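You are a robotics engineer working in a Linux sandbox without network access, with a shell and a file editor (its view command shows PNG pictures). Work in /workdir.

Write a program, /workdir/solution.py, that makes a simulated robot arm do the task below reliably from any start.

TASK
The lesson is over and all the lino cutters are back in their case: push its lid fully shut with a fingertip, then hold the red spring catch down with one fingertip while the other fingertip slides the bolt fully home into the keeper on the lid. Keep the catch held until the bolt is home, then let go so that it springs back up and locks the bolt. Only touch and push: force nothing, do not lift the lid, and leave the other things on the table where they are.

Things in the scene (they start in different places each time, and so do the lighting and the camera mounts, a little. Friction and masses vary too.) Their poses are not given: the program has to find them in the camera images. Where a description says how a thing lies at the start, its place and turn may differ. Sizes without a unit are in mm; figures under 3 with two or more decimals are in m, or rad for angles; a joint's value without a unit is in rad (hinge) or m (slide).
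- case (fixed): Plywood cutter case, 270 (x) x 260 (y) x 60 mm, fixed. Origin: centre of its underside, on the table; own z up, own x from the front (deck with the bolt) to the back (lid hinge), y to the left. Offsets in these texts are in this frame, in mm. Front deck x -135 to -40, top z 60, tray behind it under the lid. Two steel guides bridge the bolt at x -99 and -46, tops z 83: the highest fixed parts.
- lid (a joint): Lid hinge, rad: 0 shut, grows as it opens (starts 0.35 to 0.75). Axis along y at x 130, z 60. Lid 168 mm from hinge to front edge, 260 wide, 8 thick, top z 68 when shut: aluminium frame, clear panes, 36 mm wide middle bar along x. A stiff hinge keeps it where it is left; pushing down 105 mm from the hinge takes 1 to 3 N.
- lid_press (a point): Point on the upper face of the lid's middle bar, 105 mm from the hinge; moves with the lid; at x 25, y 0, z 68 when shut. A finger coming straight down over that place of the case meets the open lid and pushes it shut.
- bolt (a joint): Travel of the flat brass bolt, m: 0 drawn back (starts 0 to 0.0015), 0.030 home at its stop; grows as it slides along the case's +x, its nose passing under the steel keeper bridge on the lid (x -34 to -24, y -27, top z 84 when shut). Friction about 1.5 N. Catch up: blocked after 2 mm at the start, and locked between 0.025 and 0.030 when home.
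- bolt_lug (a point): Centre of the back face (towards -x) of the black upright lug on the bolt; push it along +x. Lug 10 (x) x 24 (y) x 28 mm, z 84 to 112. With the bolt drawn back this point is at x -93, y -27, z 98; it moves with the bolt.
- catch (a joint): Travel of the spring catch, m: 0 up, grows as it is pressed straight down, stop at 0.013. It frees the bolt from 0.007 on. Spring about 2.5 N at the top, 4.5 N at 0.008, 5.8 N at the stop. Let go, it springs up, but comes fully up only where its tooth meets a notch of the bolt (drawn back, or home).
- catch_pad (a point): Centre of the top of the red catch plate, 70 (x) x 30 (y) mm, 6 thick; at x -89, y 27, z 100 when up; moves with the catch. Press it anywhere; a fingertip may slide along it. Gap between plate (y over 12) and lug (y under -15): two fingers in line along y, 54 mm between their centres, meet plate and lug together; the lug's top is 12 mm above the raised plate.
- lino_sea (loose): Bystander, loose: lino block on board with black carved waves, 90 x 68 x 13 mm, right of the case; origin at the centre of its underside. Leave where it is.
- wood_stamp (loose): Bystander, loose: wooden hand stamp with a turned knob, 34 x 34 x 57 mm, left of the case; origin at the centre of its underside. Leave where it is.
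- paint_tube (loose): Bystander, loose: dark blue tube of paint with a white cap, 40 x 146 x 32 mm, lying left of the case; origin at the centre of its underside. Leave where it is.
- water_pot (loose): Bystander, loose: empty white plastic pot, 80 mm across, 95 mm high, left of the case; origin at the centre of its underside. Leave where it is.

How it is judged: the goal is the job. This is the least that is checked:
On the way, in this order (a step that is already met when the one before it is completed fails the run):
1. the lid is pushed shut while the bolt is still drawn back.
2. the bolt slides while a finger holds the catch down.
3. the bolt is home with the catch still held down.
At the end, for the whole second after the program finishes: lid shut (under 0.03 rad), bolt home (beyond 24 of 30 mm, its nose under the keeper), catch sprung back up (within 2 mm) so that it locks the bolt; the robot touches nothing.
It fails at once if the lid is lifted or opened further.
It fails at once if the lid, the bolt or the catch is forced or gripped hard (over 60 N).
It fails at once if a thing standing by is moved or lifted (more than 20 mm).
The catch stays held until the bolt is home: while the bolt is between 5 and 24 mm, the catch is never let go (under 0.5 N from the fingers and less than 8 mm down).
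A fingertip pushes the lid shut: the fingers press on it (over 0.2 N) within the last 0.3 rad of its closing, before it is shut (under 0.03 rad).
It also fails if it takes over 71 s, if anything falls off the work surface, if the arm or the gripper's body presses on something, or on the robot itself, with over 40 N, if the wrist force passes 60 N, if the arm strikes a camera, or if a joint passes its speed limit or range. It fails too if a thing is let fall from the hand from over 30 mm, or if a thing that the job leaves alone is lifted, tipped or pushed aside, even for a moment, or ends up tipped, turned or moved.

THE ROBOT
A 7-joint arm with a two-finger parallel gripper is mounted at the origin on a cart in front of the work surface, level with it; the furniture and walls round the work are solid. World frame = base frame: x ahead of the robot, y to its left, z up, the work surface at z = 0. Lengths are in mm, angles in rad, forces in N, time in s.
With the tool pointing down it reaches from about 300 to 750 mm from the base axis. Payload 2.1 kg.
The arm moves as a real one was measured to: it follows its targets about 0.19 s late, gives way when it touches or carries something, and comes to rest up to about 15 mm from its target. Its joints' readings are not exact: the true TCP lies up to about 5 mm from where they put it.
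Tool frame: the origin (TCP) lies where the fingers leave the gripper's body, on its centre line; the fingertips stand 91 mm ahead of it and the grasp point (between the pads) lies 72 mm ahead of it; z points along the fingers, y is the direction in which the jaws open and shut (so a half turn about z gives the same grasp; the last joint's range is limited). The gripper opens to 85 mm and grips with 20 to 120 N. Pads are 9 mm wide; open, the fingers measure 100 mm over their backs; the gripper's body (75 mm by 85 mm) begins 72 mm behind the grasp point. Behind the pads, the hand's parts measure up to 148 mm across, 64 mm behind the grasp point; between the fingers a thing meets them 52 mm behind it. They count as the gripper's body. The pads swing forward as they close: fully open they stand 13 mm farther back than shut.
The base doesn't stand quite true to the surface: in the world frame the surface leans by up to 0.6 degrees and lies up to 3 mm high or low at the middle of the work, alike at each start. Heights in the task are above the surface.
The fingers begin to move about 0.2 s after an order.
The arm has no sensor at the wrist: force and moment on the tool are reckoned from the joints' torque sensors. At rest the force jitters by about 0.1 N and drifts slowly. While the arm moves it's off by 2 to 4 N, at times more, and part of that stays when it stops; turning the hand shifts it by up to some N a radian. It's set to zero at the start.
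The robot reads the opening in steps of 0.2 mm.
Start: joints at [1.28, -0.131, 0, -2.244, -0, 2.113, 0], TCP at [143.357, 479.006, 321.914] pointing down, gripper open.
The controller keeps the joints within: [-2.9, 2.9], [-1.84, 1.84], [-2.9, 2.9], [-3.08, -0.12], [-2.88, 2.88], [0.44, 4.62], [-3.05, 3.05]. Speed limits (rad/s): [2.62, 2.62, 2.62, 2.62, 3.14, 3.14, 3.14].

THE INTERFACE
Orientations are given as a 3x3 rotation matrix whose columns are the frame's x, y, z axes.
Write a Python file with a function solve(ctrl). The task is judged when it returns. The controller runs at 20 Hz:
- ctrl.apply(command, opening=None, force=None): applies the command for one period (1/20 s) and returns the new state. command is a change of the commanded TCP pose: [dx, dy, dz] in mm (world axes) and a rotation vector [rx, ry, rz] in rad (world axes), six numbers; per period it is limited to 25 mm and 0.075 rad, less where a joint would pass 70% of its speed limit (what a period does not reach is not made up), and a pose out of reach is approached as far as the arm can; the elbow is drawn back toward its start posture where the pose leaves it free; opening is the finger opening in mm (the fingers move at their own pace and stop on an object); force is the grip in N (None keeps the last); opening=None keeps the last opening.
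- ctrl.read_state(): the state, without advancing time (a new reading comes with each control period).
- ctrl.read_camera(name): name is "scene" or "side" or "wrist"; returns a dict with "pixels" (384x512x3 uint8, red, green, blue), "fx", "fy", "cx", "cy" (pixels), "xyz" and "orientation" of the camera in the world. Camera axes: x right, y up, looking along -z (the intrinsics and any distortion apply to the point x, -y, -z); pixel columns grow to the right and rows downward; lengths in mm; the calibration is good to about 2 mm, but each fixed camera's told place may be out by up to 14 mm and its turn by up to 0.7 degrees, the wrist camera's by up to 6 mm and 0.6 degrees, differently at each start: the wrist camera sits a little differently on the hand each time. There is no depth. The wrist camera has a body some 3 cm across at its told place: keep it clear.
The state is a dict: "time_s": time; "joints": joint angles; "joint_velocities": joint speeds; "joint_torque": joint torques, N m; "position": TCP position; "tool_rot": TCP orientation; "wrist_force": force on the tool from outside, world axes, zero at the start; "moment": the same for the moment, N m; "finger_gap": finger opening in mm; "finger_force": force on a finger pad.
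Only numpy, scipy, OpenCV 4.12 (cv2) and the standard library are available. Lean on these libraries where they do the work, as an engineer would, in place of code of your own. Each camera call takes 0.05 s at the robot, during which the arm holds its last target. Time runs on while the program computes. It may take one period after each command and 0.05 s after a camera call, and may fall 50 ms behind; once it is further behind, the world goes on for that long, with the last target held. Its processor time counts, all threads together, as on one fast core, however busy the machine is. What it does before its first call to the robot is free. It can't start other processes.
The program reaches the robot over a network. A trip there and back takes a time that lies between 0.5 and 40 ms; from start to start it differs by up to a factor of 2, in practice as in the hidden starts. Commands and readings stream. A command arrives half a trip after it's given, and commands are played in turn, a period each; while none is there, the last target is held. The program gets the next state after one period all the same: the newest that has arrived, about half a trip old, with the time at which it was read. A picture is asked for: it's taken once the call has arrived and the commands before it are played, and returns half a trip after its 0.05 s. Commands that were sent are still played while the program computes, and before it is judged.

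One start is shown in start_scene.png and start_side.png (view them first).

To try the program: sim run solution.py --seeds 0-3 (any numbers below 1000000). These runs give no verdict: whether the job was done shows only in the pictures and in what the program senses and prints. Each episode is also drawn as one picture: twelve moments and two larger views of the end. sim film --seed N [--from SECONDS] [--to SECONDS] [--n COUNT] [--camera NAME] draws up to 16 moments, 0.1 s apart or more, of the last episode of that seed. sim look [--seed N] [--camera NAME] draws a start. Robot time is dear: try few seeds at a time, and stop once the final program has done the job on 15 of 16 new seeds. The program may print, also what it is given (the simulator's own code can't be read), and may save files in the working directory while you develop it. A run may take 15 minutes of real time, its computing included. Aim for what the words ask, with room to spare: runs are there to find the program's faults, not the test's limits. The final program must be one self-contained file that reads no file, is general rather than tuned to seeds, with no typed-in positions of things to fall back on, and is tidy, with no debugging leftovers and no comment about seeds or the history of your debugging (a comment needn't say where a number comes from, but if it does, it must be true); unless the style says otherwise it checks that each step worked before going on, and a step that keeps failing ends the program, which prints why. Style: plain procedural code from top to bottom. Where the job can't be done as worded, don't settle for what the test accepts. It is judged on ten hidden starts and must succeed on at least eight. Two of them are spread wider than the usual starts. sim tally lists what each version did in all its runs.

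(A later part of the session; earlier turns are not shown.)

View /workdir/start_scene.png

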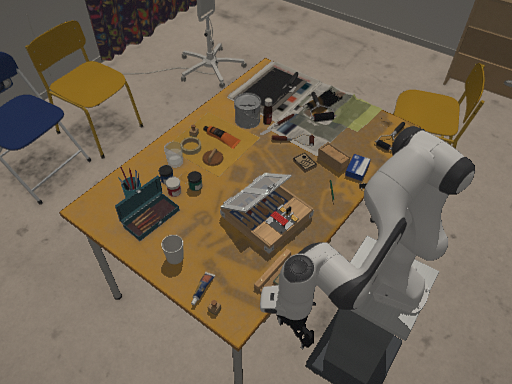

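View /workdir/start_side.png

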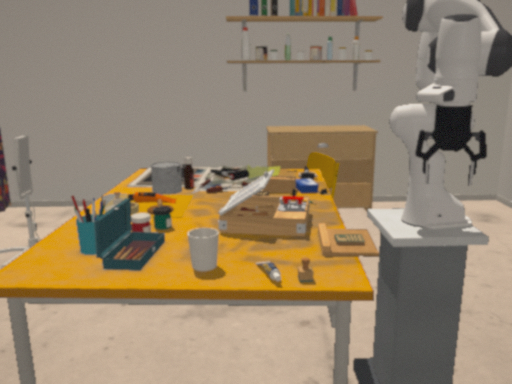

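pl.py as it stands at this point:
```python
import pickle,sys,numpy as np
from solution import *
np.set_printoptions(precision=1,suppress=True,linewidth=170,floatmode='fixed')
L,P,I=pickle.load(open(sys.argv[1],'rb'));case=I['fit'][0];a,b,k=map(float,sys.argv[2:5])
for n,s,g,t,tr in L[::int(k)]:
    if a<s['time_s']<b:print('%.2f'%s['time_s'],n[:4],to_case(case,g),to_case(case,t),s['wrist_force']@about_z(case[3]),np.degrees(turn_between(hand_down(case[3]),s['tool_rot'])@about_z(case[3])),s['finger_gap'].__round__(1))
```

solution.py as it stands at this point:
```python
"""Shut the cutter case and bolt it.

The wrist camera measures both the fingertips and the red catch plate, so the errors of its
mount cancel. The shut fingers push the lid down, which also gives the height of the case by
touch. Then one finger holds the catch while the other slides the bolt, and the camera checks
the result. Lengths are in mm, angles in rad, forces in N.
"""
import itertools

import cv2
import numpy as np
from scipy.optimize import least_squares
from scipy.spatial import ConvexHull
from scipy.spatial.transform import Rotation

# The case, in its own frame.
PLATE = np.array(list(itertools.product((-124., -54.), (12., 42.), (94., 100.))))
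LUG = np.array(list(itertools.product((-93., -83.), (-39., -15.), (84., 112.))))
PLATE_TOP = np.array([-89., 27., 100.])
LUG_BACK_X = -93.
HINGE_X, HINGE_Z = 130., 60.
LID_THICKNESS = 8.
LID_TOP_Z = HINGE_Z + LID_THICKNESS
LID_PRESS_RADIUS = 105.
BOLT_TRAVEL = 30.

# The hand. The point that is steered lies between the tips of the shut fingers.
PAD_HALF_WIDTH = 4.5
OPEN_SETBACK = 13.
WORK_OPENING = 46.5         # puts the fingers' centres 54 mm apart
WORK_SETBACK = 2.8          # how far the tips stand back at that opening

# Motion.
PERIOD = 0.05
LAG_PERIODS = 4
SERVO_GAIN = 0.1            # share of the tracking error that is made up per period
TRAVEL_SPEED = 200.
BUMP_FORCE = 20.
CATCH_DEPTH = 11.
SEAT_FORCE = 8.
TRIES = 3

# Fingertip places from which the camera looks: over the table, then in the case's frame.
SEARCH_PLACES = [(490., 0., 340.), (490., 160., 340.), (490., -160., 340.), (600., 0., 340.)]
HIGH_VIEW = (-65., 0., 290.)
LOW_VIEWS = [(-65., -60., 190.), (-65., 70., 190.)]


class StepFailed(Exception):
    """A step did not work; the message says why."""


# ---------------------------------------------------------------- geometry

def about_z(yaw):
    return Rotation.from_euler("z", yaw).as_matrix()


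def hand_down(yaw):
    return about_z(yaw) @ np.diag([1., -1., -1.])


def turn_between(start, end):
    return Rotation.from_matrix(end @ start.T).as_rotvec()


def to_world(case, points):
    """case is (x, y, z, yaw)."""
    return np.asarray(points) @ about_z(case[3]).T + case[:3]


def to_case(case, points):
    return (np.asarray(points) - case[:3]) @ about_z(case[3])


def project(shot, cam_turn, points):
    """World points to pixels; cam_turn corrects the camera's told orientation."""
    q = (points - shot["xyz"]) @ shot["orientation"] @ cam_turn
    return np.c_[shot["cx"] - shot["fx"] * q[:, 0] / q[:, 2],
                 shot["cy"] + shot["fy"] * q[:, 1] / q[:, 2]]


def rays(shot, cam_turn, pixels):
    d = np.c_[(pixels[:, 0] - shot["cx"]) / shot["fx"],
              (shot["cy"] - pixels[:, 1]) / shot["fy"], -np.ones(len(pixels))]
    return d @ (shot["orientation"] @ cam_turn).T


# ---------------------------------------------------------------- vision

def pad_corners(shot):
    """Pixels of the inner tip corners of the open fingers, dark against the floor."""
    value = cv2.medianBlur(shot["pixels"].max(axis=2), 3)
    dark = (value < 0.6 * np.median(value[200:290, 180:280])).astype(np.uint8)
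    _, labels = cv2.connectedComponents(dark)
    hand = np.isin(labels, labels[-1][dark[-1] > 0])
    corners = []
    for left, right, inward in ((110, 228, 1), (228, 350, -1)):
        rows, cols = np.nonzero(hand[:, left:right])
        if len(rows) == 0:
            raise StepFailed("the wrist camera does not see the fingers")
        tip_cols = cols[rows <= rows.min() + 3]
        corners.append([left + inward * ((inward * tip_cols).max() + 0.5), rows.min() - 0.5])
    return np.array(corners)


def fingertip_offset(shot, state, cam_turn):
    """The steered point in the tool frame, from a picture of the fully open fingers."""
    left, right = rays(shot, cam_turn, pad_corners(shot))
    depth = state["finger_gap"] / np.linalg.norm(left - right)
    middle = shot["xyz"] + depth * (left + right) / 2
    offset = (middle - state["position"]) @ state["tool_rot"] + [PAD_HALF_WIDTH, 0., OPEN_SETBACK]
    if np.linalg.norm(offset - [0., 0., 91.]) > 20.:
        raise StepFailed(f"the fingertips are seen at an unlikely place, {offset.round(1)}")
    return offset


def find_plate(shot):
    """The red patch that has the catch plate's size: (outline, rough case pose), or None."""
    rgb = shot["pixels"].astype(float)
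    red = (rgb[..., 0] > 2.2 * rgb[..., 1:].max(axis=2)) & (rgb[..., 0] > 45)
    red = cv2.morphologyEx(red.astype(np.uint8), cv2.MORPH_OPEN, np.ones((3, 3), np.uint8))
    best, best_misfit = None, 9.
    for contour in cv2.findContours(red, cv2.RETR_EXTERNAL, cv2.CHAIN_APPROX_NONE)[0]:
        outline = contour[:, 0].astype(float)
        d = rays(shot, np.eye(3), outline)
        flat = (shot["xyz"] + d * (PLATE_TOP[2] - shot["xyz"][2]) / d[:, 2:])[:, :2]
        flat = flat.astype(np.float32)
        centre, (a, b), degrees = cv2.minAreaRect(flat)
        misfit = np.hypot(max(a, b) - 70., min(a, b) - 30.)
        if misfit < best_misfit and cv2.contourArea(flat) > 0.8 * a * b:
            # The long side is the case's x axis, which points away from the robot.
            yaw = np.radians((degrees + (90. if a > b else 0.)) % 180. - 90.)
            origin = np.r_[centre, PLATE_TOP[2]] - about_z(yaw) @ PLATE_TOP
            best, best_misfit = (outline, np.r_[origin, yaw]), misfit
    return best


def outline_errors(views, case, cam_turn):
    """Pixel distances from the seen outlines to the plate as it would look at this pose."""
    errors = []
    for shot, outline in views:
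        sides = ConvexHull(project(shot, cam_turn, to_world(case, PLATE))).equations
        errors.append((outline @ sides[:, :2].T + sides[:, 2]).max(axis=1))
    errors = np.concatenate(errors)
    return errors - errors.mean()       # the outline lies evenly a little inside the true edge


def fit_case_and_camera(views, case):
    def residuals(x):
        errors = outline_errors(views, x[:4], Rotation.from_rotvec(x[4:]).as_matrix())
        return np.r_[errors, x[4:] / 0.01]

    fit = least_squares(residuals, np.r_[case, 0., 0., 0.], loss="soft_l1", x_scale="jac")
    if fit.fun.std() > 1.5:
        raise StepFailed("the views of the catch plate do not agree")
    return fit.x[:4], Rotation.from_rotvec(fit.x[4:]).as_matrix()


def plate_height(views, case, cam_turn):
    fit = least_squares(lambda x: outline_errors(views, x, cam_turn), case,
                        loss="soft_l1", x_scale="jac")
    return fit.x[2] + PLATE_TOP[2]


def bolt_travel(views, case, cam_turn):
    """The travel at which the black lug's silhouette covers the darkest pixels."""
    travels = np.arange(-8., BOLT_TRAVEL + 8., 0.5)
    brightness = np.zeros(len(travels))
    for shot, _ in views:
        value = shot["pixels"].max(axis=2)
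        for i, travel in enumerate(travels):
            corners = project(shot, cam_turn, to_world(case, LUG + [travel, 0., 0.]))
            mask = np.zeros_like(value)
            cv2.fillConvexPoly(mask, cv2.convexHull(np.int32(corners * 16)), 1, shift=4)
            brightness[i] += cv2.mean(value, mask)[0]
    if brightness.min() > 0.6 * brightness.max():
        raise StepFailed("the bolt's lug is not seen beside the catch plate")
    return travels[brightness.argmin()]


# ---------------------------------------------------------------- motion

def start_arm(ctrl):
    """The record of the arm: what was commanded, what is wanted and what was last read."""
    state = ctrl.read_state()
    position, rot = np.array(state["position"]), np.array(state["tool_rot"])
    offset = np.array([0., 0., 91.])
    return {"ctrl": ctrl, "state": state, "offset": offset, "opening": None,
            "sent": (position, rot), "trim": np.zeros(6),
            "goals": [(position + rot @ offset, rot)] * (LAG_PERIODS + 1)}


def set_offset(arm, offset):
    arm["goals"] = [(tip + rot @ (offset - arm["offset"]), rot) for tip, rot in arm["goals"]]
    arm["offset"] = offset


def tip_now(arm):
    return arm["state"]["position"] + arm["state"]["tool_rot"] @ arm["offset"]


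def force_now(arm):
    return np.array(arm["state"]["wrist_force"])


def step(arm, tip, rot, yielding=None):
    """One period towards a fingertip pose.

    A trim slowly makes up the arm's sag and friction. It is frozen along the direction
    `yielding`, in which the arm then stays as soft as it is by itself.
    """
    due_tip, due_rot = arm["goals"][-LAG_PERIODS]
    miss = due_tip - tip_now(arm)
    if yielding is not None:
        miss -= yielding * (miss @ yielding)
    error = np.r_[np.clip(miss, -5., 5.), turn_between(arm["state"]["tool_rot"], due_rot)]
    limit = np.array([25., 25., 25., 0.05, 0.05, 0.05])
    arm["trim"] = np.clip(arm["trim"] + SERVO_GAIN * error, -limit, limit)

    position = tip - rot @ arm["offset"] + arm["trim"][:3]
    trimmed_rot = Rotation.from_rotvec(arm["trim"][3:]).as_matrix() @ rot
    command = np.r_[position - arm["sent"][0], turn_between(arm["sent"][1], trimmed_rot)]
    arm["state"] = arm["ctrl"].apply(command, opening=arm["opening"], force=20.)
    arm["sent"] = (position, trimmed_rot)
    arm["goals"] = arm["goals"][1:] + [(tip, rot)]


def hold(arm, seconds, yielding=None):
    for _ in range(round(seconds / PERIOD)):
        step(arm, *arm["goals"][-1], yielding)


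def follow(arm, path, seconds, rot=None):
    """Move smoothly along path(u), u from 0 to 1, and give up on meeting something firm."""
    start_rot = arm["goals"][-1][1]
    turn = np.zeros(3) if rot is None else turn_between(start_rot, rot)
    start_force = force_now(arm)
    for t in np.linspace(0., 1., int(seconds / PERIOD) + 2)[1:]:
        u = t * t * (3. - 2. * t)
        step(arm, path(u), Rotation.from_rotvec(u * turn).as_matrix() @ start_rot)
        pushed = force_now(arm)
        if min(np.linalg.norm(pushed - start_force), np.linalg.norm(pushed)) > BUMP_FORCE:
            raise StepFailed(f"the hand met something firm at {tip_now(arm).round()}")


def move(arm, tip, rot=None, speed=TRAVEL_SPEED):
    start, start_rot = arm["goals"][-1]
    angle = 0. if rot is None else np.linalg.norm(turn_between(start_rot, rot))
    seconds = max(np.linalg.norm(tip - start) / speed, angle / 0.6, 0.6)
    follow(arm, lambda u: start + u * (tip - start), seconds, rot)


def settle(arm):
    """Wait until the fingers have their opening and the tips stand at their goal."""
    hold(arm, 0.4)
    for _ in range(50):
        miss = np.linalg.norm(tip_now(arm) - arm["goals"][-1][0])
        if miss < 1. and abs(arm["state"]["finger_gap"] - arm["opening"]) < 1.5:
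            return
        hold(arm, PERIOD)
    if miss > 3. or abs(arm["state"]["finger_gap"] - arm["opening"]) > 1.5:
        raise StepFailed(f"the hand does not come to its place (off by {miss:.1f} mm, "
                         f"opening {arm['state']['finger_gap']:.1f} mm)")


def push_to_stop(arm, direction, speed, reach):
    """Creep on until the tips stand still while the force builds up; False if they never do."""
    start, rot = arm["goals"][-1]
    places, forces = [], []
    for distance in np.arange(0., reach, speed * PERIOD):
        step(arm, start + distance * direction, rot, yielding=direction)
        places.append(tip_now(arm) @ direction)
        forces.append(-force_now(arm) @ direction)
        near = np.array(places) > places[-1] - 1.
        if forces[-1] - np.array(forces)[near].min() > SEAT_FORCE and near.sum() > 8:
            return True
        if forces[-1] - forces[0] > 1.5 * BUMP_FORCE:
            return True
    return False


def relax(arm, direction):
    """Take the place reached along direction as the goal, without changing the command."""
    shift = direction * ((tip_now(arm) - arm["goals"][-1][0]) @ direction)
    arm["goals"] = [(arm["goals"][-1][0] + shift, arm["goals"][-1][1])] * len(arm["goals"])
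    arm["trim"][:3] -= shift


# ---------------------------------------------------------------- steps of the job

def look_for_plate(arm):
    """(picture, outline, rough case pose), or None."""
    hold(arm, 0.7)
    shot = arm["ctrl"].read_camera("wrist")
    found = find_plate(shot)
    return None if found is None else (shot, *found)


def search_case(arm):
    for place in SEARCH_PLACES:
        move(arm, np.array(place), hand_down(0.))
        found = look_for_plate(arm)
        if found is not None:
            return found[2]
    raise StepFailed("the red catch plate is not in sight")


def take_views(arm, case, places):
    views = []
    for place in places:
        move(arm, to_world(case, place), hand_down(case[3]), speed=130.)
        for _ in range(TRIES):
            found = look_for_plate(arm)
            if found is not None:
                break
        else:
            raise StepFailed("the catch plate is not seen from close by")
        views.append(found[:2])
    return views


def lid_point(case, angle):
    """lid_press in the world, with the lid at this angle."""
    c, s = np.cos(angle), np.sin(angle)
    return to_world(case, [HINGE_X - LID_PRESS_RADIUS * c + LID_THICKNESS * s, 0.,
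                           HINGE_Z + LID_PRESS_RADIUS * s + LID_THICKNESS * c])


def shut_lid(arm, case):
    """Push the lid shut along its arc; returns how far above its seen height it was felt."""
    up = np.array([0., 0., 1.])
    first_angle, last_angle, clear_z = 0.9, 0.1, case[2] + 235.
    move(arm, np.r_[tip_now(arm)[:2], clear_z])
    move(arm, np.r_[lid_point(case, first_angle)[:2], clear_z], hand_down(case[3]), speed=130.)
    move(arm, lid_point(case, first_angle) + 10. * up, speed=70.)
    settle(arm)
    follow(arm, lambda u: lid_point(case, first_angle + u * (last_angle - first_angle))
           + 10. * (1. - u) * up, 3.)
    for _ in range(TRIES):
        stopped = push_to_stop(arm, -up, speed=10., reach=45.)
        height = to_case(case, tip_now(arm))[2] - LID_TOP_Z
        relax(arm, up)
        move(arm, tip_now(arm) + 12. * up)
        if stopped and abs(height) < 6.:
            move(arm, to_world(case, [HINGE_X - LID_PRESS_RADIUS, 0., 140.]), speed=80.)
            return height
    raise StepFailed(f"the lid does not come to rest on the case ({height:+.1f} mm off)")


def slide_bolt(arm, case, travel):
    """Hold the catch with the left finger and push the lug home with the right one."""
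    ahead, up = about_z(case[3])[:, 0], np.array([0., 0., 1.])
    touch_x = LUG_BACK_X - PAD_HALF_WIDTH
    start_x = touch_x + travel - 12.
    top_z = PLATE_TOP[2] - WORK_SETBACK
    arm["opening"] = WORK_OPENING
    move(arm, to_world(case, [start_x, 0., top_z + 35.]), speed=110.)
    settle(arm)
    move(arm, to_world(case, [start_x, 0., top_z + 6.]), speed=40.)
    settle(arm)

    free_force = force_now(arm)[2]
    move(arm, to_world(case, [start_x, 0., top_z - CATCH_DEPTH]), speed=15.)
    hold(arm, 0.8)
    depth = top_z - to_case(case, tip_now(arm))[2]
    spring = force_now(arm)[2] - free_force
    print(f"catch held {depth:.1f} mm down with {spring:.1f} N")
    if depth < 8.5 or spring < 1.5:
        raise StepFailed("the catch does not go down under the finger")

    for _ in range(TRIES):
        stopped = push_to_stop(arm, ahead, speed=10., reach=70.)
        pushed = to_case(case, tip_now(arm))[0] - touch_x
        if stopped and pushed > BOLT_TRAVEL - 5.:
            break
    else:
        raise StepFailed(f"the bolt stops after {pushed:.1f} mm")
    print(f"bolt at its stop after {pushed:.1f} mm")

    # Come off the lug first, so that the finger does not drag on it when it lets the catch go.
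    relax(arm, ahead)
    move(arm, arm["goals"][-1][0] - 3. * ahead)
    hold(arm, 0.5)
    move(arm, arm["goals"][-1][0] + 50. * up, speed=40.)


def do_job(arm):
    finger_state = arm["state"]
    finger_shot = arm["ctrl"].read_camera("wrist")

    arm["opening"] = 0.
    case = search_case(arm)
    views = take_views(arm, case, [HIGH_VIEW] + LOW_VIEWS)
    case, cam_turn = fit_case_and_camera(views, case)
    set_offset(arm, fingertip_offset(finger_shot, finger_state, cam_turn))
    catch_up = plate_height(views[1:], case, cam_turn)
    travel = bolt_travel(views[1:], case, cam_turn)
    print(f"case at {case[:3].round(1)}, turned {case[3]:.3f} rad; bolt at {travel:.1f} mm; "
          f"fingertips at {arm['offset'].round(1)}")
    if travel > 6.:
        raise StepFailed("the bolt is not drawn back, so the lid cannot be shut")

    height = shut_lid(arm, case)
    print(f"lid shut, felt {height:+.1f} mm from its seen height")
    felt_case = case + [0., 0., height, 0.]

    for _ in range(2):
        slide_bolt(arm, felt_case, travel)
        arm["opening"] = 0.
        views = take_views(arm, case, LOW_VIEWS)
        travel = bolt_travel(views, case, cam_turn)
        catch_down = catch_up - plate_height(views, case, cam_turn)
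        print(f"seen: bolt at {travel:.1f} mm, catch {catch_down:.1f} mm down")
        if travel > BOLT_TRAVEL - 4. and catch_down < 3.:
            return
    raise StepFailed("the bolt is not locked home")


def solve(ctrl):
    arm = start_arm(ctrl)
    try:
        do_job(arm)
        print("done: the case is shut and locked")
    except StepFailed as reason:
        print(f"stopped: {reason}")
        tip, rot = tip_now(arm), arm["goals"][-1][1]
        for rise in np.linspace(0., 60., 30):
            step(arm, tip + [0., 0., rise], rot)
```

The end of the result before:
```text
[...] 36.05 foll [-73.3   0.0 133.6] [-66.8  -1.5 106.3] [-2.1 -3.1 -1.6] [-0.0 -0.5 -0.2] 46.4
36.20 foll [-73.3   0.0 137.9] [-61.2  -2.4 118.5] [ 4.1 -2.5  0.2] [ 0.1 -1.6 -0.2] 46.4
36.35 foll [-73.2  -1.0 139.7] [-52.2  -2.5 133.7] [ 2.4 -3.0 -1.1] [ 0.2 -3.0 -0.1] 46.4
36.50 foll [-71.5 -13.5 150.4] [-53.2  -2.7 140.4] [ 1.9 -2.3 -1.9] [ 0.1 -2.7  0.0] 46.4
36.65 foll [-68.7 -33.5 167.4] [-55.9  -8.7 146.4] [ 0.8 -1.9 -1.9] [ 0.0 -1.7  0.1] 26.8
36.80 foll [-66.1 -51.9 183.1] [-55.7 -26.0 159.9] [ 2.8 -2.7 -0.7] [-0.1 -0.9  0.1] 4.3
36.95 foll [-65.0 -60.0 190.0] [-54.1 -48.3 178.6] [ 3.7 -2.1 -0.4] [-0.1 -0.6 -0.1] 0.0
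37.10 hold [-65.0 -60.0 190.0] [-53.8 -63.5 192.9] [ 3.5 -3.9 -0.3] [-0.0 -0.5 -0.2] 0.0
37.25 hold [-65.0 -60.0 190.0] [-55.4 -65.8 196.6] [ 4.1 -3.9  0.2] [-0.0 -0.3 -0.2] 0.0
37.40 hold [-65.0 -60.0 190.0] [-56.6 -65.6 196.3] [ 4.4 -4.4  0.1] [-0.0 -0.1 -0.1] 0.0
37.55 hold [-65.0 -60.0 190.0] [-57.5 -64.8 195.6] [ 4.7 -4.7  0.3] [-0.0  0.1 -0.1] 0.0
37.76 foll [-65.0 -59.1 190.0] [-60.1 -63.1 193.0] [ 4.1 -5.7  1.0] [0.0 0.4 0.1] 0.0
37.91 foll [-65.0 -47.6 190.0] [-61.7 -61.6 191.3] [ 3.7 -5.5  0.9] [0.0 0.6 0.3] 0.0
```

```bash
cd /workdir; python3 - <<'E'
s=open('solution.py').read()
a=s.index('def push_to_stop');b=s.index('# ---------------------------------------------------------------- steps of the job')
s=s[:a]+'''def push_to_stop(arm, direction, expected, slack, name):
    """Creep on until the tips stand still under a small extra force, then take the force off.

    The stop has to lie within slack of the point expected; returns how far beyond it lies.
    """
    start, rot = arm["goals"][-1]
    places, forces = np.empty(0), np.empty(0)
    for distance in np.arange(0., (expected - start) @ direction + 50., CREEP_SPEED * PERIOD):
        step(arm, start + distance * direction, rot, yielding=direction)
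        beyond = (tip_now(arm) - expected) @ direction
        places = np.append(places, beyond)
        forces = np.append(forces, -force_now(arm) @ direction)
        standing = forces[places > beyond - 1.]
        build_up = forces[-1] - standing.min()
        if build_up > SEAT_FORCE and len(standing) > 8 and abs(beyond) < slack:
            back_off(arm, direction)
            return beyond
        if beyond > slack or build_up > 2. * SEAT_FORCE or forces[-1] - forces[0] > BUMP_FORCE:
            break
    back_off(arm, direction)
    raise StepFailed(f"the {name} does not come to its stop ({beyond:+.1f} mm from it)")


def back_off(arm, direction):
    """Unwind the soft arm until the tips begin to come away, then aim just short of the stop."""
    start, rot = arm["goals"][-1]
    stop = tip_now(arm) @ direction
    for distance in np.arange(0., 45., 1.5 * CREEP_SPEED * PERIOD):
        step(arm, start - distance * direction, rot, yielding=direction)
        if tip_now(arm) @ direction < stop - 0.5:
            break
    goal = arm["goals"][-1][0]
    shift = direction * (stop - STOP_GAP - goal @ direction)
    arm["goals"] = [(goal + shift, rot)] * len(arm["goals"])
    arm["trim"][:3] -= shift
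    hold(arm, 0.5)


'''+s[b:]
a=s.index('def shut_lid');b=s.index('def do_job')
s=s[:a]+'''def shut_lid(arm, case):
    """Push the lid shut along its arc; returns how far above its seen height it was felt."""
    first_angle, last_angle, clear_z = 0.9, 0.12, case[2] + 235.
    move(arm, np.r_[tip_now(arm)[:2], clear_z])
    move(arm, np.r_[lid_point(case, first_angle)[:2], clear_z], hand_down(case[3]), speed=110.)
    move(arm, lid_point(case, first_angle) + 10. * UP, speed=70.)
    settle(arm)
    follow(arm, lambda u: lid_point(case, first_angle + u * (last_angle - first_angle))
           + 10. * (1. - u) * UP, 3.5)
    height = -push_to_stop(arm, -UP, lid_point(case, 0.), 8., "lid")
    move(arm, lid_point(case, 0.) + 75. * UP, speed=70.)
    return height


def slide_bolt(arm, case, travel):
    """Hold the catch with the left finger and push the lug home with the right one."""
    ahead = about_z(case[3])[:, 0]
    touch_x = LUG_BACK_X - PAD_HALF_WIDTH
    on_plate = to_world(case, [touch_x + travel - 13., 0., PLATE_TOP[2] - WORK_SETBACK])
    arm["opening"] = WORK_OPENING
    move(arm, on_plate + 40. * UP, speed=100.)
    settle(arm)
    move(arm, on_plate + 6. * UP, speed=30.)
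    settle(arm)

    beyond = push_to_stop(arm, -UP, on_plate - CATCH_TRAVEL * UP, 4.5, "catch")
    depth = CATCH_TRAVEL - beyond + (on_plate - CATCH_TRAVEL * UP - tip_now(arm)) @ UP
    print(f"catch held {depth:.1f} mm down; its stop felt {beyond:+.1f} mm from where expected")
    if depth < 8.:
        raise StepFailed("the catch does not stay down under the finger")

    home = on_plate + (BOLT_TRAVEL - travel + 13.) * ahead
    beyond = push_to_stop(arm, ahead, home, 8., "bolt")
    print(f"bolt home; its stop felt {beyond:+.1f} mm from where expected")
    move(arm, arm["goals"][-1][0] + 55. * UP, speed=35.)


'''+s[b:]
s=s.replace('''CATCH_DEPTH = 11.
SEAT_FORCE = 8.
''','''CREEP_SPEED = 10.
SEAT_FORCE = 6.             # extra force, with the tips at rest, that marks a stop
STOP_GAP = 2.               # how far short of a stop the tips wait after finding it
''').replace('BOLT_TRAVEL = 30.\n','BOLT_TRAVEL = 30.\nCATCH_TRAVEL = 13.\nUP = np.array([0., 0., 1.])\n').replace('if miss < 1. and','if miss < 1.5 and')
s=s.replace('''    on_plate = to_world(case, [touch_x + travel - 13., 0., PLATE_TOP[2] - WORK_SETBACK])
''','''    start_x, top_z = touch_x + travel - 13., PLATE_TOP[2] - WORK_SETBACK
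    on_plate = to_world(case, [start_x, 0., top_z])
''').replace("depth = CATCH_TRAVEL - beyond + (on_plate - CATCH_TRAVEL * UP - tip_now(arm)) @ UP","depth = (on_plate - tip_now(arm))[2] - beyond").replace("home = on_plate + (BOLT_TRAVEL - travel + 13.) * ahead","home = to_world(case, [touch_x + BOLT_TRAVEL, 0., top_z])")
open('solution.py','w').write(s)
E
cat solution.py wrap.txt > dev.py; sim run dev.py --seeds 2,3,6,11
```

```text
seed 2: ran (36.58 s)
  peaks (forces smoothed over 0.04 s; joint_speed as a share of its limit): {'wrist_N': 14.67, 'joint_speed': 0.22}
  printed:
    camturn [ 1.22 -0.95 -1.23]
    case at [ 548.2 -149.2   -4.6], turned -0.570 rad; bolt at 1.5 mm; fingertips at [ 1.7 -4.6 92.4]
    lid shut, felt +2.3 mm from its seen height
    catch held 7.5 mm down; its stop felt +0.8 mm from where expected
    stopped: the catch does not stay down under the finger
    /workdir/d/r_548_18621.pkl
seed 3: ran (36.06 s)
  peaks (forces smoothed over 0.04 s; joint_speed as a share of its limit): {'wrist_N': 13.41, 'joint_speed': 0.27}
  printed:
    camturn [-0.17 -1.7  -1.89]
    case at [578.1 -40.9   1.6], turned 0.249 rad; bolt at 0.5 mm; fingertips at [ 0.9 -5.3 87.7]
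    lid shut, felt +1.2 mm from its seen height
    catch held 7.6 mm down; its stop felt +1.3 mm from where expected
    stopped: the catch does not stay down under the finger
    /workdir/d/r_578_18616.pkl
seed 6: ran (36.05 s)
  peaks (forces smoothed over 0.04 s; joint_speed as a share of its limit): {'wrist_N': 13.77, 'joint_speed': 0.3}
  printed:
    camturn [-0.22 -1.59 -1.92]
    case at [5.785e+02 2.000e-01 3.700e+00], turned 0.308 rad; bolt at 0.5 mm; fingertips at [ 1.4 -6.6 85.3]
    lid shut, felt +1.5 mm from its seen height
    catch held 7.7 mm down; its stop felt +1.3 mm from where expected
    stopped: the catch does not stay down under the finger
    /workdir/d/r_578_18617.pkl
seed 11: ran (36.83 s)
  peaks (forces smoothed over 0.04 s; joint_speed as a share of its limit): {'wrist_N': 14.1, 'joint_speed': 0.21}
  printed:
    camturn [ 1.35 -0.51 -1.23]
    case at [ 545.9 -109.7   -5.9], turned -0.604 rad; bolt at 1.0 mm; fingertips at [ 2.  -4.2 94.5]
    lid shut, felt +1.4 mm from its seen height
    catch held 7.8 mm down; its stop felt +0.7 mm from where expected
    stopped: the catch does not stay down under the finger
    /workdir/d/r_545_18620.pkl
seed 2 drawn, picture: /workdir/pics/film_9_2.png
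seed 3 drawn, picture: /workdir/pics/film_9_3.png
seed 6 drawn, picture: /workdir/pics/film_9_6.png
seed 11 drawn, picture: /workdir/pics/film_9_11.png
4 run
```

```bash
cd /workdir; python3 pl.py d/r_548_18621.pkl 13 36 3
```

```text
13.12 hold [ 71.0  -0.0 157.2] [ 73.4   0.9 153.4] [ 0.7 -2.5 -0.0] [0.2 0.1 0.2] 0.0
13.27 hold [ 71.0  -0.0 157.2] [ 73.7   1.0 154.5] [ 0.2 -2.7  0.1] [ 0.2 -0.0  0.2] 0.0
13.42 hold [ 71.0  -0.0 157.2] [ 74.1   1.2 155.9] [ 0.6 -3.2 -0.1] [ 0.3 -0.1  0.2] 0.0
13.57 hold [ 71.0  -0.0 157.2] [ 74.2   1.2 157.0] [-0.1 -3.1 -0.1] [ 0.3 -0.2  0.2] 0.0
13.72 hold [ 71.0  -0.0 157.2] [ 73.5   1.1 157.3] [ 0.5 -2.6 -0.4] [ 0.4 -0.2  0.2] 0.0
13.87 hold [ 71.0  -0.0 157.2] [ 72.5   0.9 157.3] [ 1.1 -2.4 -0.6] [ 0.4 -0.1  0.2] 0.0
14.02 foll [ 70.8   0.0 157.1] [ 71.7   0.7 157.2] [ 1.0 -2.5 -1.1] [ 0.4 -0.1  0.1] 0.0
14.17 foll [ 70.0  -0.0 156.4] [ 71.0   0.7 157.0] [ 1.5 -1.9 -0.8] [ 0.4 -0.0  0.1] 0.0
14.32 foll [ 68.6  -0.0 155.2] [ 70.0   0.7 156.6] [ 1.0 -1.3 -0.7] [ 0.4  0.0 -0.0] 0.0
14.47 foll [ 66.7   0.0 153.5] [ 68.2   0.6 155.6] [ 1.2 -1.4 -0.7] [ 0.3  0.2 -0.1] 0.0
14.62 foll [ 64.3  -0.0 151.3] [ 65.6   0.4 154.1] [ 0.8 -0.7 -0.1] [ 0.3  0.4 -0.1] 0.0
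14.77 foll [ 61.6   0.0 148.6] [ 63.4   0.4 152.1] [ 0.7 -0.6 -0.8] [ 0.3  0.5 -0.1] 0.0
14.92 foll [ 58.6  -0.0 145.4] [ 61.2   0.5 149.3] [ 0.4 -1.4 -0.5] [ 0.3  0.4 -0.2] 0.0
15.07 foll [ 55.4   0.0 141.9] [ 58.8   0.5 145.9] [-1.0 -0.3 -0.1] [ 0.4  0.3 -0.2] 0.0
15.22 foll [ 52.2   0.0 137.9] [ 56.0   0.2 142.0] [-1.5 -1.3 -0.1] [ 0.3  0.2 -0.1] 0.0
15.37 foll [ 48.9  -0.0 133.5] [ 52.9  -0.2 138.0] [-0.6 -0.4  0.0] [ 0.2  0.2 -0.1] 0.0
15.52 foll [ 45.8   0.0 128.9] [ 49.9  -0.5 134.0] [-1.3 -0.3  3.8] [ 0.1  0.0 -0.1] -0.0
15.67 foll [ 42.8  -0.0 124.1] [ 48.3  -0.4 132.2] [-0.4 -0.2  3.4] [ 0.2 -0.3 -0.1] -0.0
15.82 foll [ 39.9   0.0 119.1] [ 45.6  -0.3 128.5] [-1.6 -0.4  2.6] [ 0.2 -0.4 -0.1] -0.0
15.97 foll [ 37.4   0.0 114.0] [ 41.6  -0.3 122.6] [-0.9 -0.2  3.6] [ 0.1 -0.3 -0.0] -0.0
16.12 foll [ 35.1  -0.0 108.9] [ 37.9  -0.2 116.5] [-0.6 -0.5  3.3] [ 0.1 -0.3 -0.0] -0.0
16.27 foll [ 33.1  -0.0 104.0] [ 34.9  -0.2 111.3] [ 1.9 -0.6  1.9] [ 0.1 -0.4 -0.0] -0.0
16.42 foll [31.5 -0.0 99.2] [ 31.8  -0.6 106.7] [ 1.7 -0.2  1.1] [ 0.1 -0.3 -0.0] -0.0
16.57 foll [30.1  0.0 94.8] [ 28.9  -1.0 102.6] [1.5 0.1 1.7] [ 0.1 -0.2 -0.0] -0.0
16.72 foll [29.0  0.0 90.8] [26.5 -1.3 98.8] [ 1.7 -0.7  1.2] [ 0.1 -0.2 -0.0] -0.0
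16.87 foll [28.1  0.0 87.4] [25.1 -1.3 94.3] [ 0.9 -1.9  1.1] [ 0.0 -0.1 -0.0] -0.0
17.02 foll [27.5  0.0 84.5] [23.9 -1.3 89.3] [ 0.7 -1.6  0.4] [-0.0  0.1 -0.0] -0.0
17.17 foll [27.0  0.0 82.3] [22.9 -1.2 84.7] [-0.7 -2.2  0.3] [-0.1  0.3 -0.0] -0.0
17.32 foll [26.8  0.0 81.0] [22.4 -1.2 81.3] [-1.2 -1.9  0.4] [-0.1  0.5 -0.0] -0.0
17.47 foll [26.7  0.0 80.5] [22.1 -1.1 79.3] [-1.6 -2.0 -0.3] [-0.1  0.5 -0.0] -0.0
17.62 push [26.7  0.0 79.5] [22.4 -1.1 78.5] [-1.2 -2.3 -0.2] [-0.1  0.5 -0.0] -0.0
17.77 push [26.7  0.0 78.0] [23.3 -0.9 78.2] [-1.7 -2.2  0.0] [-0.1  0.3  0.0] 0.0
17.92 push [26.7  0.0 76.5] [24.1 -0.7 77.1] [-1.8 -2.4  0.1] [-0.1  0.2  0.0] 0.0
18.07 push [26.7  0.0 75.0] [24.7 -0.5 75.4] [-1.5 -2.3  0.9] [-0.1  0.1  0.0] 0.0
18.22 push [26.7  0.0 73.5] [25.0 -0.4 73.5] [-1.6 -1.7  1.6] [-0.1  0.1  0.0] 0.0
18.37 push [26.7  0.0 72.0] [25.3 -0.4 71.9] [-2.4 -1.2  2.0] [-0.0  0.0  0.0] 0.0
18.52 push [26.7  0.0 70.5] [25.5 -0.3 70.4] [-2.8 -1.1  2.5] [-0.0  0.0  0.0] -0.0
18.67 push [26.7  0.0 69.0] [25.5 -0.3 70.4] [-3.9 -1.5  5.6] [-0.0  0.0  0.0] 0.0
18.82 push [26.7  0.0 67.5] [25.5 -0.3 70.4] [-4.0 -1.4  5.0] [-0.0  0.0  0.0] 0.0
18.97 push [26.7  0.0 66.0] [25.5 -0.3 70.3] [-4.2 -1.3  5.2] [-0.0  0.0  0.0] 0.0
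19.12 push [26.7  0.0 64.5] [25.5 -0.3 70.3] [-4.4 -1.5  6.1] [-0.0  0.0  0.0] 0.0
19.27 push [26.7  0.0 63.0] [25.5 -0.3 70.3] [-4.8 -1.5  7.0] [-0.0  0.0  0.0] 0.0
19.42 push [26.7  0.0 61.5] [25.5 -0.3 70.3] [-5.2 -1.6  7.9] [-0.0  0.0  0.0] 0.0
19.57 back [26.7  0.0 61.8] [25.5 -0.3 70.2] [-5.6 -1.6  8.7] [-0.0  0.0  0.0] 0.0
19.72 back [26.7  0.0 64.0] [25.5 -0.3 70.2] [-5.5 -1.7  8.8] [-0.0  0.0  0.0] 0.0
19.87 back [26.7  0.0 66.3] [25.6 -0.3 70.3] [-5.9 -1.7  8.2] [-0.0  0.0  0.0] 0.0
20.02 back [26.7  0.0 68.5] [25.6 -0.3 70.3] [-6.2 -1.8  7.5] [-0.0  0.0  0.0] 0.0
20.17 back [26.7  0.0 70.8] [25.7 -0.3 70.3] [-6.6 -2.0  6.9] [-0.0  0.0  0.0] 0.0
20.32 back [26.7  0.0 73.0] [25.7 -0.3 70.4] [-7.0 -2.0  6.3] [-0.0  0.0  0.0] 0.0
20.47 back [26.7  0.0 75.3] [25.8 -0.2 70.4] [-5.1 -1.7  3.7] [-0.0  0.0  0.0] 0.0
20.62 hold [26.7  0.0 72.3] [29.1  0.7 71.6] [-1.3 -0.9 -1.0] [ 0.0 -0.3  0.0] 0.0
20.77 hold [26.7  0.0 72.3] [31.6  1.5 72.6] [-1.1 -1.3 -0.8] [ 0.1 -0.5  0.0] 0.0
20.92 hold [26.7  0.0 72.3] [31.9  1.5 72.8] [-1.3 -1.4 -1.0] [ 0.1 -0.5  0.0] 0.0
21.07 hold [26.7  0.0 72.3] [31.9  1.6 72.8] [-1.3 -1.3 -1.0] [ 0.1 -0.5  0.0] 0.0
21.22 foll [26.6  0.0 76.2] [31.8  1.5 72.7] [-1.3 -1.3 -0.9] [ 0.1 -0.5  0.0] 0.0
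21.37 foll [26.4  0.0 86.3] [31.8  1.5 72.7] [-1.3 -1.4 -1.0] [ 0.1 -0.5  0.0] 0.0
21.52 foll [ 26.0   0.0 100.1] [32.8  1.8 74.8] [-1.1 -1.2 -1.3] [ 0.2 -0.7  0.0] 0.0
21.67 foll [ 25.7  -0.0 115.2] [32.9  2.0 84.9] [-0.2 -1.4 -0.3] [ 0.2 -0.7  0.0] 0.0
21.82 foll [ 25.3  -0.0 129.0] [ 31.8   1.8 102.4] [ 0.7 -1.8 -1.0] [ 0.2 -0.6  0.0] 0.0
21.97 foll [ 25.1  -0.0 139.1] [ 29.7   1.4 120.9] [ 1.6 -3.3 -0.2] [ 0.2 -0.5  0.0] 0.0
22.12 foll [ 25.0  -0.0 143.0] [ 27.2   0.8 135.4] [ 1.2 -1.6 -0.2] [ 0.2 -0.4  0.0] 0.0
22.27 foll [ 20.4  -0.0 142.9] [ 25.1   0.2 143.4] [ 0.2 -0.9  0.6] [ 0.2 -0.3  0.0] 0.0
22.42 foll [  8.1   0.0 142.6] [ 23.3   0.3 145.4] [ 1.0 -1.9 -0.0] [ 0.1 -0.1  0.0] 12.1
22.57 foll [ -9.7  -0.0 142.1] [ 16.1   0.7 143.2] [ 1.7 -3.2 -0.8] [ 0.1  0.4 -0.0] 34.7
22.72 foll [-30.9   0.0 141.5] [ -1.0   0.5 140.7] [ 1.2 -2.5  0.5] [-0.1  1.3 -0.1] 46.4
22.87 foll [-53.1  -0.0 140.9] [-23.7   0.7 140.7] [ 0.6 -1.4 -0.2] [-0.3  1.9 -0.1] 46.4
23.02 foll [-74.3  -0.0 140.4] [-47.3   1.9 141.9] [-0.3 -1.3  1.3] [-0.3  1.7 -0.1] 46.4
23.17 foll [-92.1  -0.0 139.9] [-70.8   2.3 142.5] [-0.8 -2.6  0.8] [-0.3  1.3 -0.0] 46.4
23.32 foll [-104.4   -0.0  139.6] [-92.1   1.4 142.3] [-1.5 -2.1  0.2] [-0.2  0.8 -0.0] 46.4
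23.47 foll [-109.0   -0.0  139.5] [-108.4   -0.1  141.9] [-0.9 -3.4  0.6] [-0.2  0.3 -0.0] 46.4
23.62 hold [-109.0   -0.0  139.5] [-117.0   -1.7  141.8] [-1.2 -2.1  0.6] [-0.1 -0.0 -0.0] 46.4
23.77 hold [-109.0   -0.0  139.5] [-118.5   -2.3  141.8] [-1.2 -2.8  0.9] [-0.0 -0.3 -0.0] 46.4
23.92 hold [-109.0   -0.0  139.5] [-118.0   -2.1  141.9] [-0.9 -2.5  1.6] [ 0.0 -0.4 -0.0] 46.4
24.07 hold [-109.0   -0.0  139.5] [-117.8   -2.0  141.9] [-1.0 -2.2  1.4] [ 0.1 -0.4 -0.0] 46.4
24.22 hold [-109.0   -0.0  139.5] [-117.7   -2.0  142.0] [-1.0 -2.1  1.5] [ 0.1 -0.5 -0.0] 46.4
24.37 hold [-109.0   -0.0  139.5] [-117.8   -2.1  141.8] [-0.8 -2.3  1.6] [ 0.0 -0.4 -0.0] 46.4
24.52 hold [-109.0   -0.0  139.5] [-117.9   -2.1  141.0] [-1.0 -2.2  1.4] [ 0.0 -0.4 -0.0] 46.4
24.67 hold [-109.0   -0.0  139.5] [-117.2   -2.2  140.0] [-0.3 -2.7  1.9] [ 0.0 -0.3 -0.1] 46.4
24.82 hold [-109.0   -0.0  139.5] [-115.5   -2.1  139.5] [-1.0 -3.1  1.7] [ 0.0 -0.2 -0.2] 46.4
24.97 hold [-109.0   -0.0  139.5] [-113.5   -1.9  139.2] [-0.2 -3.0  1.9] [ 0.0 -0.2 -0.2] 46.4
25.12 hold [-109.0   -0.0  139.5] [-111.7   -1.4  139.0] [-0.4 -2.6  1.5] [ 0.0 -0.2 -0.3] 46.4
25.27 hold [-109.0   -0.0  139.5] [-110.1   -0.8  139.0] [-0.4 -2.4  0.1] [ 0.1 -0.3 -0.3] 46.4
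25.42 foll [-109.0   -0.0  137.9] [-108.9   -0.4  138.9] [-0.6 -2.5  0.1] [ 0.1 -0.3 -0.3] 46.4
25.57 foll [-109.0   -0.0  133.7] [-108.7   -0.2  138.2] [-0.7 -2.7  0.7] [ 0.0 -0.2 -0.3] 46.4
25.72 foll [-109.0   -0.0  127.9] [-109.6   -0.6  135.7] [-0.3 -3.0  0.0] [-0.1  0.1 -0.3] 46.4
25.87 foll [-109.0   -0.0  121.4] [-109.3   -0.4  131.3] [ 0.1 -2.2  0.9] [-0.1  0.2 -0.3] 46.4
26.02 foll [-109.0   -0.0  114.9] [-108.0    0.2  125.0] [ 0.9 -1.4  1.6] [-0.1  0.2 -0.2] 46.4
26.17 foll [-109.0   -0.0  109.6] [-106.5    0.7  117.5] [ 1.6 -2.6  1.3] [-0.1  0.3 -0.2] 46.4
26.32 foll [-109.0   -0.0  106.2] [-105.8    1.0  110.3] [ 0.1 -3.5 -1.1] [-0.1  0.3 -0.2] 46.4
26.47 hold [-109.0   -0.0  105.5] [-106.1    0.8  104.8] [ 0.1 -3.1 -1.1] [-0.1  0.3 -0.2] 46.4
26.62 hold [-109.0   -0.0  105.5] [-106.7    0.6  102.6] [ 0.2 -4.8 -1.0] [-0.1  0.2 -0.1] 46.4
26.77 hold [-109.0   -0.0  105.5] [-106.7    0.7  102.3] [ 0.4 -5.0 -0.8] [-0.1  0.2 -0.1] 46.4
26.92 hold [-109.0   -0.0  105.5] [-106.7    0.9  102.4] [ 0.3 -5.1 -0.5] [-0.1  0.2 -0.1] 46.4
27.07 hold [-109.0   -0.0  105.5] [-106.7    0.9  102.3] [ 0.3 -5.2 -0.7] [-0.1  0.2 -0.1] 46.4
27.22 hold [-109.0   -0.0  105.5] [-106.8    0.9  102.3] [ 0.3 -5.0 -0.7] [-0.1  0.2 -0.1] 46.4
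27.37 hold [-109.0   -0.0  105.5] [-106.9    0.9  102.2] [ 0.1 -5.1 -0.7] [-0.1  0.2 -0.1] 46.4
27.52 hold [-109.0   -0.0  105.5] [-107.0    0.8  102.6] [ 0.3 -5.2 -0.6] [-0.1  0.2 -0.1] 46.4
27.67 hold [-109.0   -0.0  105.5] [-107.3    0.7  103.4] [ 0.5 -4.9 -0.4] [-0.0  0.1 -0.1] 46.4
27.82 hold [-109.0   -0.0  105.5] [-107.7    0.6  104.4] [ 0.4 -4.4 -0.5] [-0.0 -0.0 -0.1] 46.4
27.97 push [-109.0   -0.0  105.0] [-108.1    0.4  105.2] [ 0.4 -4.2 -0.5] [ 0.0 -0.1 -0.1] 46.4
28.12 push [-109.0   -0.0  103.5] [-108.7    0.1  105.3] [ 0.6 -3.8 -0.7] [ 0.0 -0.1 -0.0] 46.4
28.27 push [-109.0   -0.0  102.0] [-109.6   -0.3  104.6] [ 0.5 -3.9 -0.3] [-0.0 -0.0 -0.0] 46.4
28.42 push [-109.0   -0.0  100.5] [-110.2   -0.5  103.8] [ 0.5 -3.9 -0.1] [-0.0 -0.0 -0.0] 46.4
28.57 push [-109.0   -0.0   99.0] [-110.5   -0.7  103.1] [ 1.2 -3.8 -0.2] [-0.0 -0.1 -0.0] 46.4
28.72 push [-109.0   -0.0   97.5] [-110.7   -0.7  102.6] [ 1.7 -3.8  0.0] [ 0.0 -0.1  0.0] 46.4
28.87 push [-109.0   -0.0   96.0] [-110.8   -0.8  102.2] [ 1.8 -3.3  0.5] [ 0.0 -0.2  0.0] 46.4
29.02 push [-109.0   -0.0   94.5] [-111.0   -0.8  101.8] [ 1.4 -3.4  0.4] [ 0.1 -0.2  0.0] 46.4
29.17 push [-109.0   -0.0   93.0] [-110.9   -0.8  101.2] [ 1.7 -3.7  0.6] [ 0.1 -0.2  0.0] 46.4
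29.32 push [-109.0   -0.0   91.5] [-110.9   -0.7   99.8] [ 1.1 -3.8  0.3] [ 0.0 -0.2  0.0] 46.4
29.47 push [-109.0   -0.0   90.0] [-110.9   -0.7   98.5] [ 0.1 -4.2  3.0] [ 0.0 -0.1  0.0] 46.4
29.62 push [-109.0   -0.0   88.5] [-110.9   -0.7   98.5] [-0.2 -4.2  3.1] [ 0.0 -0.1  0.0] 46.4
29.77 push [-109.0   -0.0   87.0] [-110.9   -0.7   97.8] [-0.5 -4.5  3.3] [ 0.0 -0.1  0.0] 46.4
29.92 push [-109.0   -0.0   85.5] [-110.9   -0.7   96.5] [-0.9 -4.8  3.3] [ 0.0 -0.1  0.0] 46.4
30.07 push [-109.0   -0.0   84.0] [-110.9   -0.6   95.1] [-0.9 -4.9  4.0] [ 0.0 -0.1  0.0] 46.4
30.22 push [-109.0   -0.0   82.5] [-110.9   -0.6   93.8] [-1.3 -4.4  4.1] [ 0.0 -0.0  0.0] 46.4
30.37 push [-109.0   -0.0   81.0] [-110.9   -0.6   92.7] [-1.5 -4.3  4.8] [0.0 0.0 0.0] 46.4
30.52 push [-109.0   -0.0   79.5] [-110.9   -0.6   91.4] [-1.9 -4.5  4.8] [-0.0  0.0  0.0] 46.4
30.67 push [-109.0   -0.0   78.0] [-110.9   -0.5   90.2] [-2.2 -4.7  5.0] [-0.0  0.1  0.1] 46.4
30.82 push [-109.0   -0.0   76.5] [-110.9   -0.5   89.0] [-2.2 -4.3  5.1] [-0.0  0.1  0.1] 46.4
30.97 push [-109.0   -0.0   75.0] [-110.8   -0.5   87.7] [-2.4 -4.9  5.7] [-0.0  0.1  0.1] 46.4
31.12 push [-109.0   -0.0   73.5] [-110.8   -0.4   86.5] [-2.5 -4.7  5.9] [-0.0  0.1  0.1] 46.4
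31.27 push [-109.0   -0.0   72.0] [-110.8   -0.3   85.8] [-4.2 -5.5  8.8] [-0.0  0.2  0.1] 46.4
31.42 push [-109.0   -0.0   70.5] [-110.8   -0.3   85.8] [-4.5 -5.0  8.8] [-0.0  0.2  0.1] 46.4
31.57 push [-109.0   -0.0   69.0] [-110.8   -0.3   85.7] [-4.8 -5.1  9.4] [-0.0  0.2  0.1] 46.4
31.72 push [-109.0   -0.0   67.5] [-110.8   -0.3   85.7] [-5.4 -5.2 10.6] [-0.0  0.1  0.1] 46.4
31.87 push [-109.0   -0.0   66.0] [-110.7   -0.3   85.7] [-6.2 -5.4 11.8] [-0.0  0.1  0.1] 46.4
32.02 back [-109.0   -0.0   66.2] [-110.7   -0.2   85.6] [-6.9 -5.7 12.9] [-0.0  0.1  0.1] 46.4
32.17 back [-109.0   -0.0   68.5] [-110.7   -0.3   85.6] [-7.0 -5.6 13.0] [-0.0  0.1  0.1] 46.4
32.32 back [-109.0   -0.0   70.7] [-110.7   -0.2   85.7] [-7.2 -5.6 12.6] [-0.0  0.1  0.1] 46.4
32.47 back [-109.0   -0.0   73.0] [-110.6   -0.2   85.7] [-7.8 -5.9 12.2] [-0.0  0.1  0.1] 46.4
32.62 back [-109.0   -0.0   75.2] [-110.6   -0.2   85.7] [-8.2 -6.1 11.9] [-0.0  0.1  0.1] 46.4
32.77 back [-109.0   -0.0   77.5] [-110.5   -0.2   85.8] [-8.7 -6.2 11.4] [-0.0  0.1  0.1] 46.4
32.92 back [-109.0   -0.0   79.7] [-110.4   -0.1   85.8] [-9.2 -6.4 11.1] [-0.0  0.1  0.1] 46.4
33.07 back [-109.0   -0.0   82.0] [-110.4   -0.1   85.9] [-9.4 -6.4 10.4] [-0.0  0.1  0.1] 46.4
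33.22 back [-109.0   -0.0   84.2] [-110.3   -0.1   86.0] [-9.4 -6.4  9.2] [-0.0  0.1  0.1] 46.4
33.37 hold [-109.0   -0.0   87.7] [-107.0    0.6   88.2] [-5.0 -4.5  4.1] [ 0.1 -0.2  0.1] 46.4
33.52 hold [-109.0   -0.0   87.7] [-103.4    1.5   90.8] [-4.7 -3.6  3.1] [ 0.2 -0.6 -0.0] 46.4
33.67 hold [-109.0   -0.0   87.7] [-102.9    1.6   91.1] [-5.0 -3.6  3.2] [ 0.3 -0.6 -0.0] 46.4
33.82 solv [-102.9    1.6   91.1] [-102.9    1.6   91.1] [-4.9 -3.6  3.2] [ 0.3 -0.6 -0.0] 46.4
33.97 solv [-102.9    1.6   97.3] [-102.0    1.9   91.8] [-4.1 -4.1  2.3] [ 0.3 -0.7 -0.0] 46.4
34.12 solv [-102.9    1.6  103.5] [-99.7   2.6  93.9] [-3.0 -3.3  1.9] [ 0.3 -0.8 -0.0] 46.4
34.27 solv [-102.9    1.6  109.7] [-98.2   3.0  96.7] [-1.8 -3.5  0.7] [ 0.2 -0.6 -0.1] 46.4
34.42 solv [-102.9    1.6  115.9] [-96.9   3.4 100.9] [-0.6 -1.6 -2.4] [ 0.2 -0.4 -0.1] 46.4
34.57 solv [-102.9    1.6  122.1] [-96.0   3.7 106.0] [ 0.6 -1.8 -2.4] [ 0.1 -0.3 -0.1] 46.4
34.72 solv [-102.9    1.6  128.3] [-95.8   3.7 113.7] [-0.3 -2.1 -2.4] [ 0.1 -0.3 -0.1] 46.4
34.87 solv [-102.9    1.6  134.6] [-97.0   3.2 122.1] [-0.3 -3.0 -1.3] [ 0.1 -0.2 -0.1] 46.4
35.02 solv [-102.9    1.6  140.8] [-98.6   2.6 130.3] [-0.8 -3.2 -1.5] [ 0.0 -0.2 -0.1] 46.4
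35.17 solv [-102.9    1.6  147.0] [-100.3    2.1  138.1] [-1.1 -3.0 -1.7] [-0.0 -0.1 -0.0] 46.4
```

```bash
cd /workdir; python3 - <<'E'
s=open('solution.py').read()
a=s.index('def push_to_stop');b=s.index('# ---------------------------------------------------------------- steps of the job')
s=s[:a]+'''def push_to_stop(arm, direction, soft, expected, slack, name):
    """Creep on until the tips stand still under a small extra force, then take that force off.

    The stop has to lie within slack of the point expected; returns how far beyond it lies.
    """
    start, rot = arm["goals"][-1]
    distances = np.arange(0., (expected - start) @ direction + 50., CREEP_SPEED * PERIOD)
    places, forces = np.empty(0), np.empty(0)
    for i, distance in enumerate(distances):
        step(arm, start + distance * direction, rot, soft)
        beyond = (tip_now(arm) - expected) @ direction
        places = np.append(places, beyond)
        forces = np.append(forces, -force_now(arm) @ direction)
        standing = forces[places > beyond - 1.]
        build_up = forces[-1] - standing.min()
        if build_up > SEAT_FORCE and len(standing) > 8 and abs(beyond) < slack:
            for eased in np.linspace(distance, distances[i + 1 - len(standing)], 8):
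                step(arm, start + eased * direction, rot, soft)
            aim_at(arm, expected + (beyond - STOP_GAP) * direction, direction)
            return beyond
        if beyond > slack or build_up > 2. * SEAT_FORCE or forces[-1] - forces[0] > BUMP_FORCE:
            break
    raise StepFailed(f"the {name} does not come to its stop ({beyond:+.1f} mm from it)")


def aim_at(arm, point, direction):
    """Move the goal along direction until level with point, without changing the command."""
    goal, rot = arm["goals"][-1]
    shift = direction * ((point - goal) @ direction)
    arm["goals"] = [(goal + shift, rot)] * len(arm["goals"])
    arm["trim"][:3] -= shift


def back_off(arm, direction):
    """Unwind the soft arm until the tips come away from what they pushed along direction."""
    start, rot = arm["goals"][-1]
    stop = tip_now(arm)
    for distance in np.arange(0., 45., 1.5 * CREEP_SPEED * PERIOD):
        step(arm, start - distance * direction, rot, [direction])
        if (stop - tip_now(arm)) @ direction > 1.:
            break
    aim_at(arm, stop - 4. * direction, direction)


'''+s[b:]
s=s.replace('''def step(arm, tip, rot, yielding=None):''','''def step(arm, tip, rot, soft=()):''')
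s=s.replace('''It is frozen along the direction
    `yielding`, in which the arm then stays as soft as it is by itself.''','''It is frozen along the directions in
    soft, so that it does not build up force against what the fingers touch.''')
s=s.replace('''    if yielding is not None:
        miss -= yielding * (miss @ yielding)
''','''    for direction in soft:
        miss -= direction * (miss @ direction)
''').replace('def hold(arm, seconds, yielding=None)','def hold(arm, seconds)').replace('[-1], yielding)','[-1])')
s=s.replace('-UP, lid_point(case, 0.), 8.','-UP, ALL_WAYS, lid_point(case, 0.), 8.').replace('-UP, on_plate - CATCH_TRAVEL * UP, 4.5','-UP, ALL_WAYS, on_plate - CATCH_TRAVEL * UP, 4.5').replace('ahead, home, 8.','ahead, [ahead], home, 8.')
s=s.replace('UP = np.array([0., 0., 1.])\n','').replace('TRIES = 3\n','TRIES = 3\nUP = np.array([0., 0., 1.])\nALL_WAYS = np.eye(3)\n').replace('STOP_GAP = 2.  ','STOP_GAP = 1.5 ')
s=s.replace('''    move(arm, arm["goals"][-1][0] + 55. * UP''','''
    # Come off the lug first, so that the finger does not drag on it as it lets the catch go.
    back_off(arm, ahead)
    move(arm, arm["goals"][-1][0] + 55. * UP''')
a=s.index('    felt_case =');b=s.index('def solve')
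s=s[:a]+'''    slide_bolt(arm, case + [0., 0., height, 0.], travel)

    arm["opening"] = 0.
    views = take_views(arm, case, LOW_VIEWS)
    travel = bolt_travel(views, case, cam_turn)
    catch_down = catch_up - plate_height(views, case, cam_turn)
    print(f"seen: bolt at {travel:.1f} mm, catch {catch_down:.1f} mm down")
    if travel < BOLT_TRAVEL - 5. or catch_down > 2.:
        raise StepFailed("the bolt is not seen locked home")


'''+s[b:]
s=s.replace('''    print(f"case at {case[:3].round(1)}, turned {case[3]:.3f} rad; bolt at {travel:.1f} mm; "
          f"fingertips at {arm['offset'].round(1)}")''','''    print(f"case at {case[0]:.0f}, {case[1]:.0f}, turned {case[3]:.2f} rad; "
          f"bolt at {travel:.1f} mm")''')
s=s.replace('''        tip, rot = tip_now(arm), arm["goals"][-1][1]
        for rise in np.linspace(0., 60., 30):
            step(arm, tip + [0., 0., rise], rot)
''','''        tip, rot = tip_now(arm), arm["goals"][-1][1]
        for rise in np.linspace(0., 70., 40):
            step(arm, tip + rise * UP, rot)
''')
open('solution.py','w').write(s)
E
sed -i 's/yielding=None/yielding=()/' wrap.txt
cat solution.py wrap.txt > dev.py; sim run dev.py --seeds 2,6
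```

```text
seed 2: ran (46.74 s)
  peaks (forces smoothed over 0.04 s; joint_speed as a share of its limit): {'wrist_N': 16.25, 'joint_speed': 0.21}
  printed:
    camturn [ 1.22 -0.95 -1.23]
    case at 548, -149, turned -0.57 rad; bolt at 1.5 mm
    lid shut, felt +2.2 mm from its seen height
    catch held 13.0 mm down; its stop felt +0.9 mm from where expected
    bolt home; its stop felt -2.0 mm from where expected
    seen: bolt at 30.0 mm, catch -0.1 mm down
    done: the case is shut and locked
    /workdir/d/r_548_18725.pkl
seed 6: ran (46.26 s)
  peaks (forces smoothed over 0.04 s; joint_speed as a share of its limit): {'wrist_N': 15.76, 'joint_speed': 0.3}
  printed:
    camturn [-0.22 -1.59 -1.92]
    case at 579, 0, turned 0.31 rad; bolt at 0.5 mm
    lid shut, felt +1.5 mm from its seen height
    catch held 13.0 mm down; its stop felt +1.3 mm from where expected
    bolt home; its stop felt -2.8 mm from where expected
    seen: bolt at 29.5 mm, catch 0.3 mm down
    done: the case is shut and locked
    /workdir/d/r_578_18723.pkl
seed 2 drawn, picture: /workdir/pics/film_11_2.png
seed 6 drawn, picture: /workdir/pics/film_11_6.png
2 run
```

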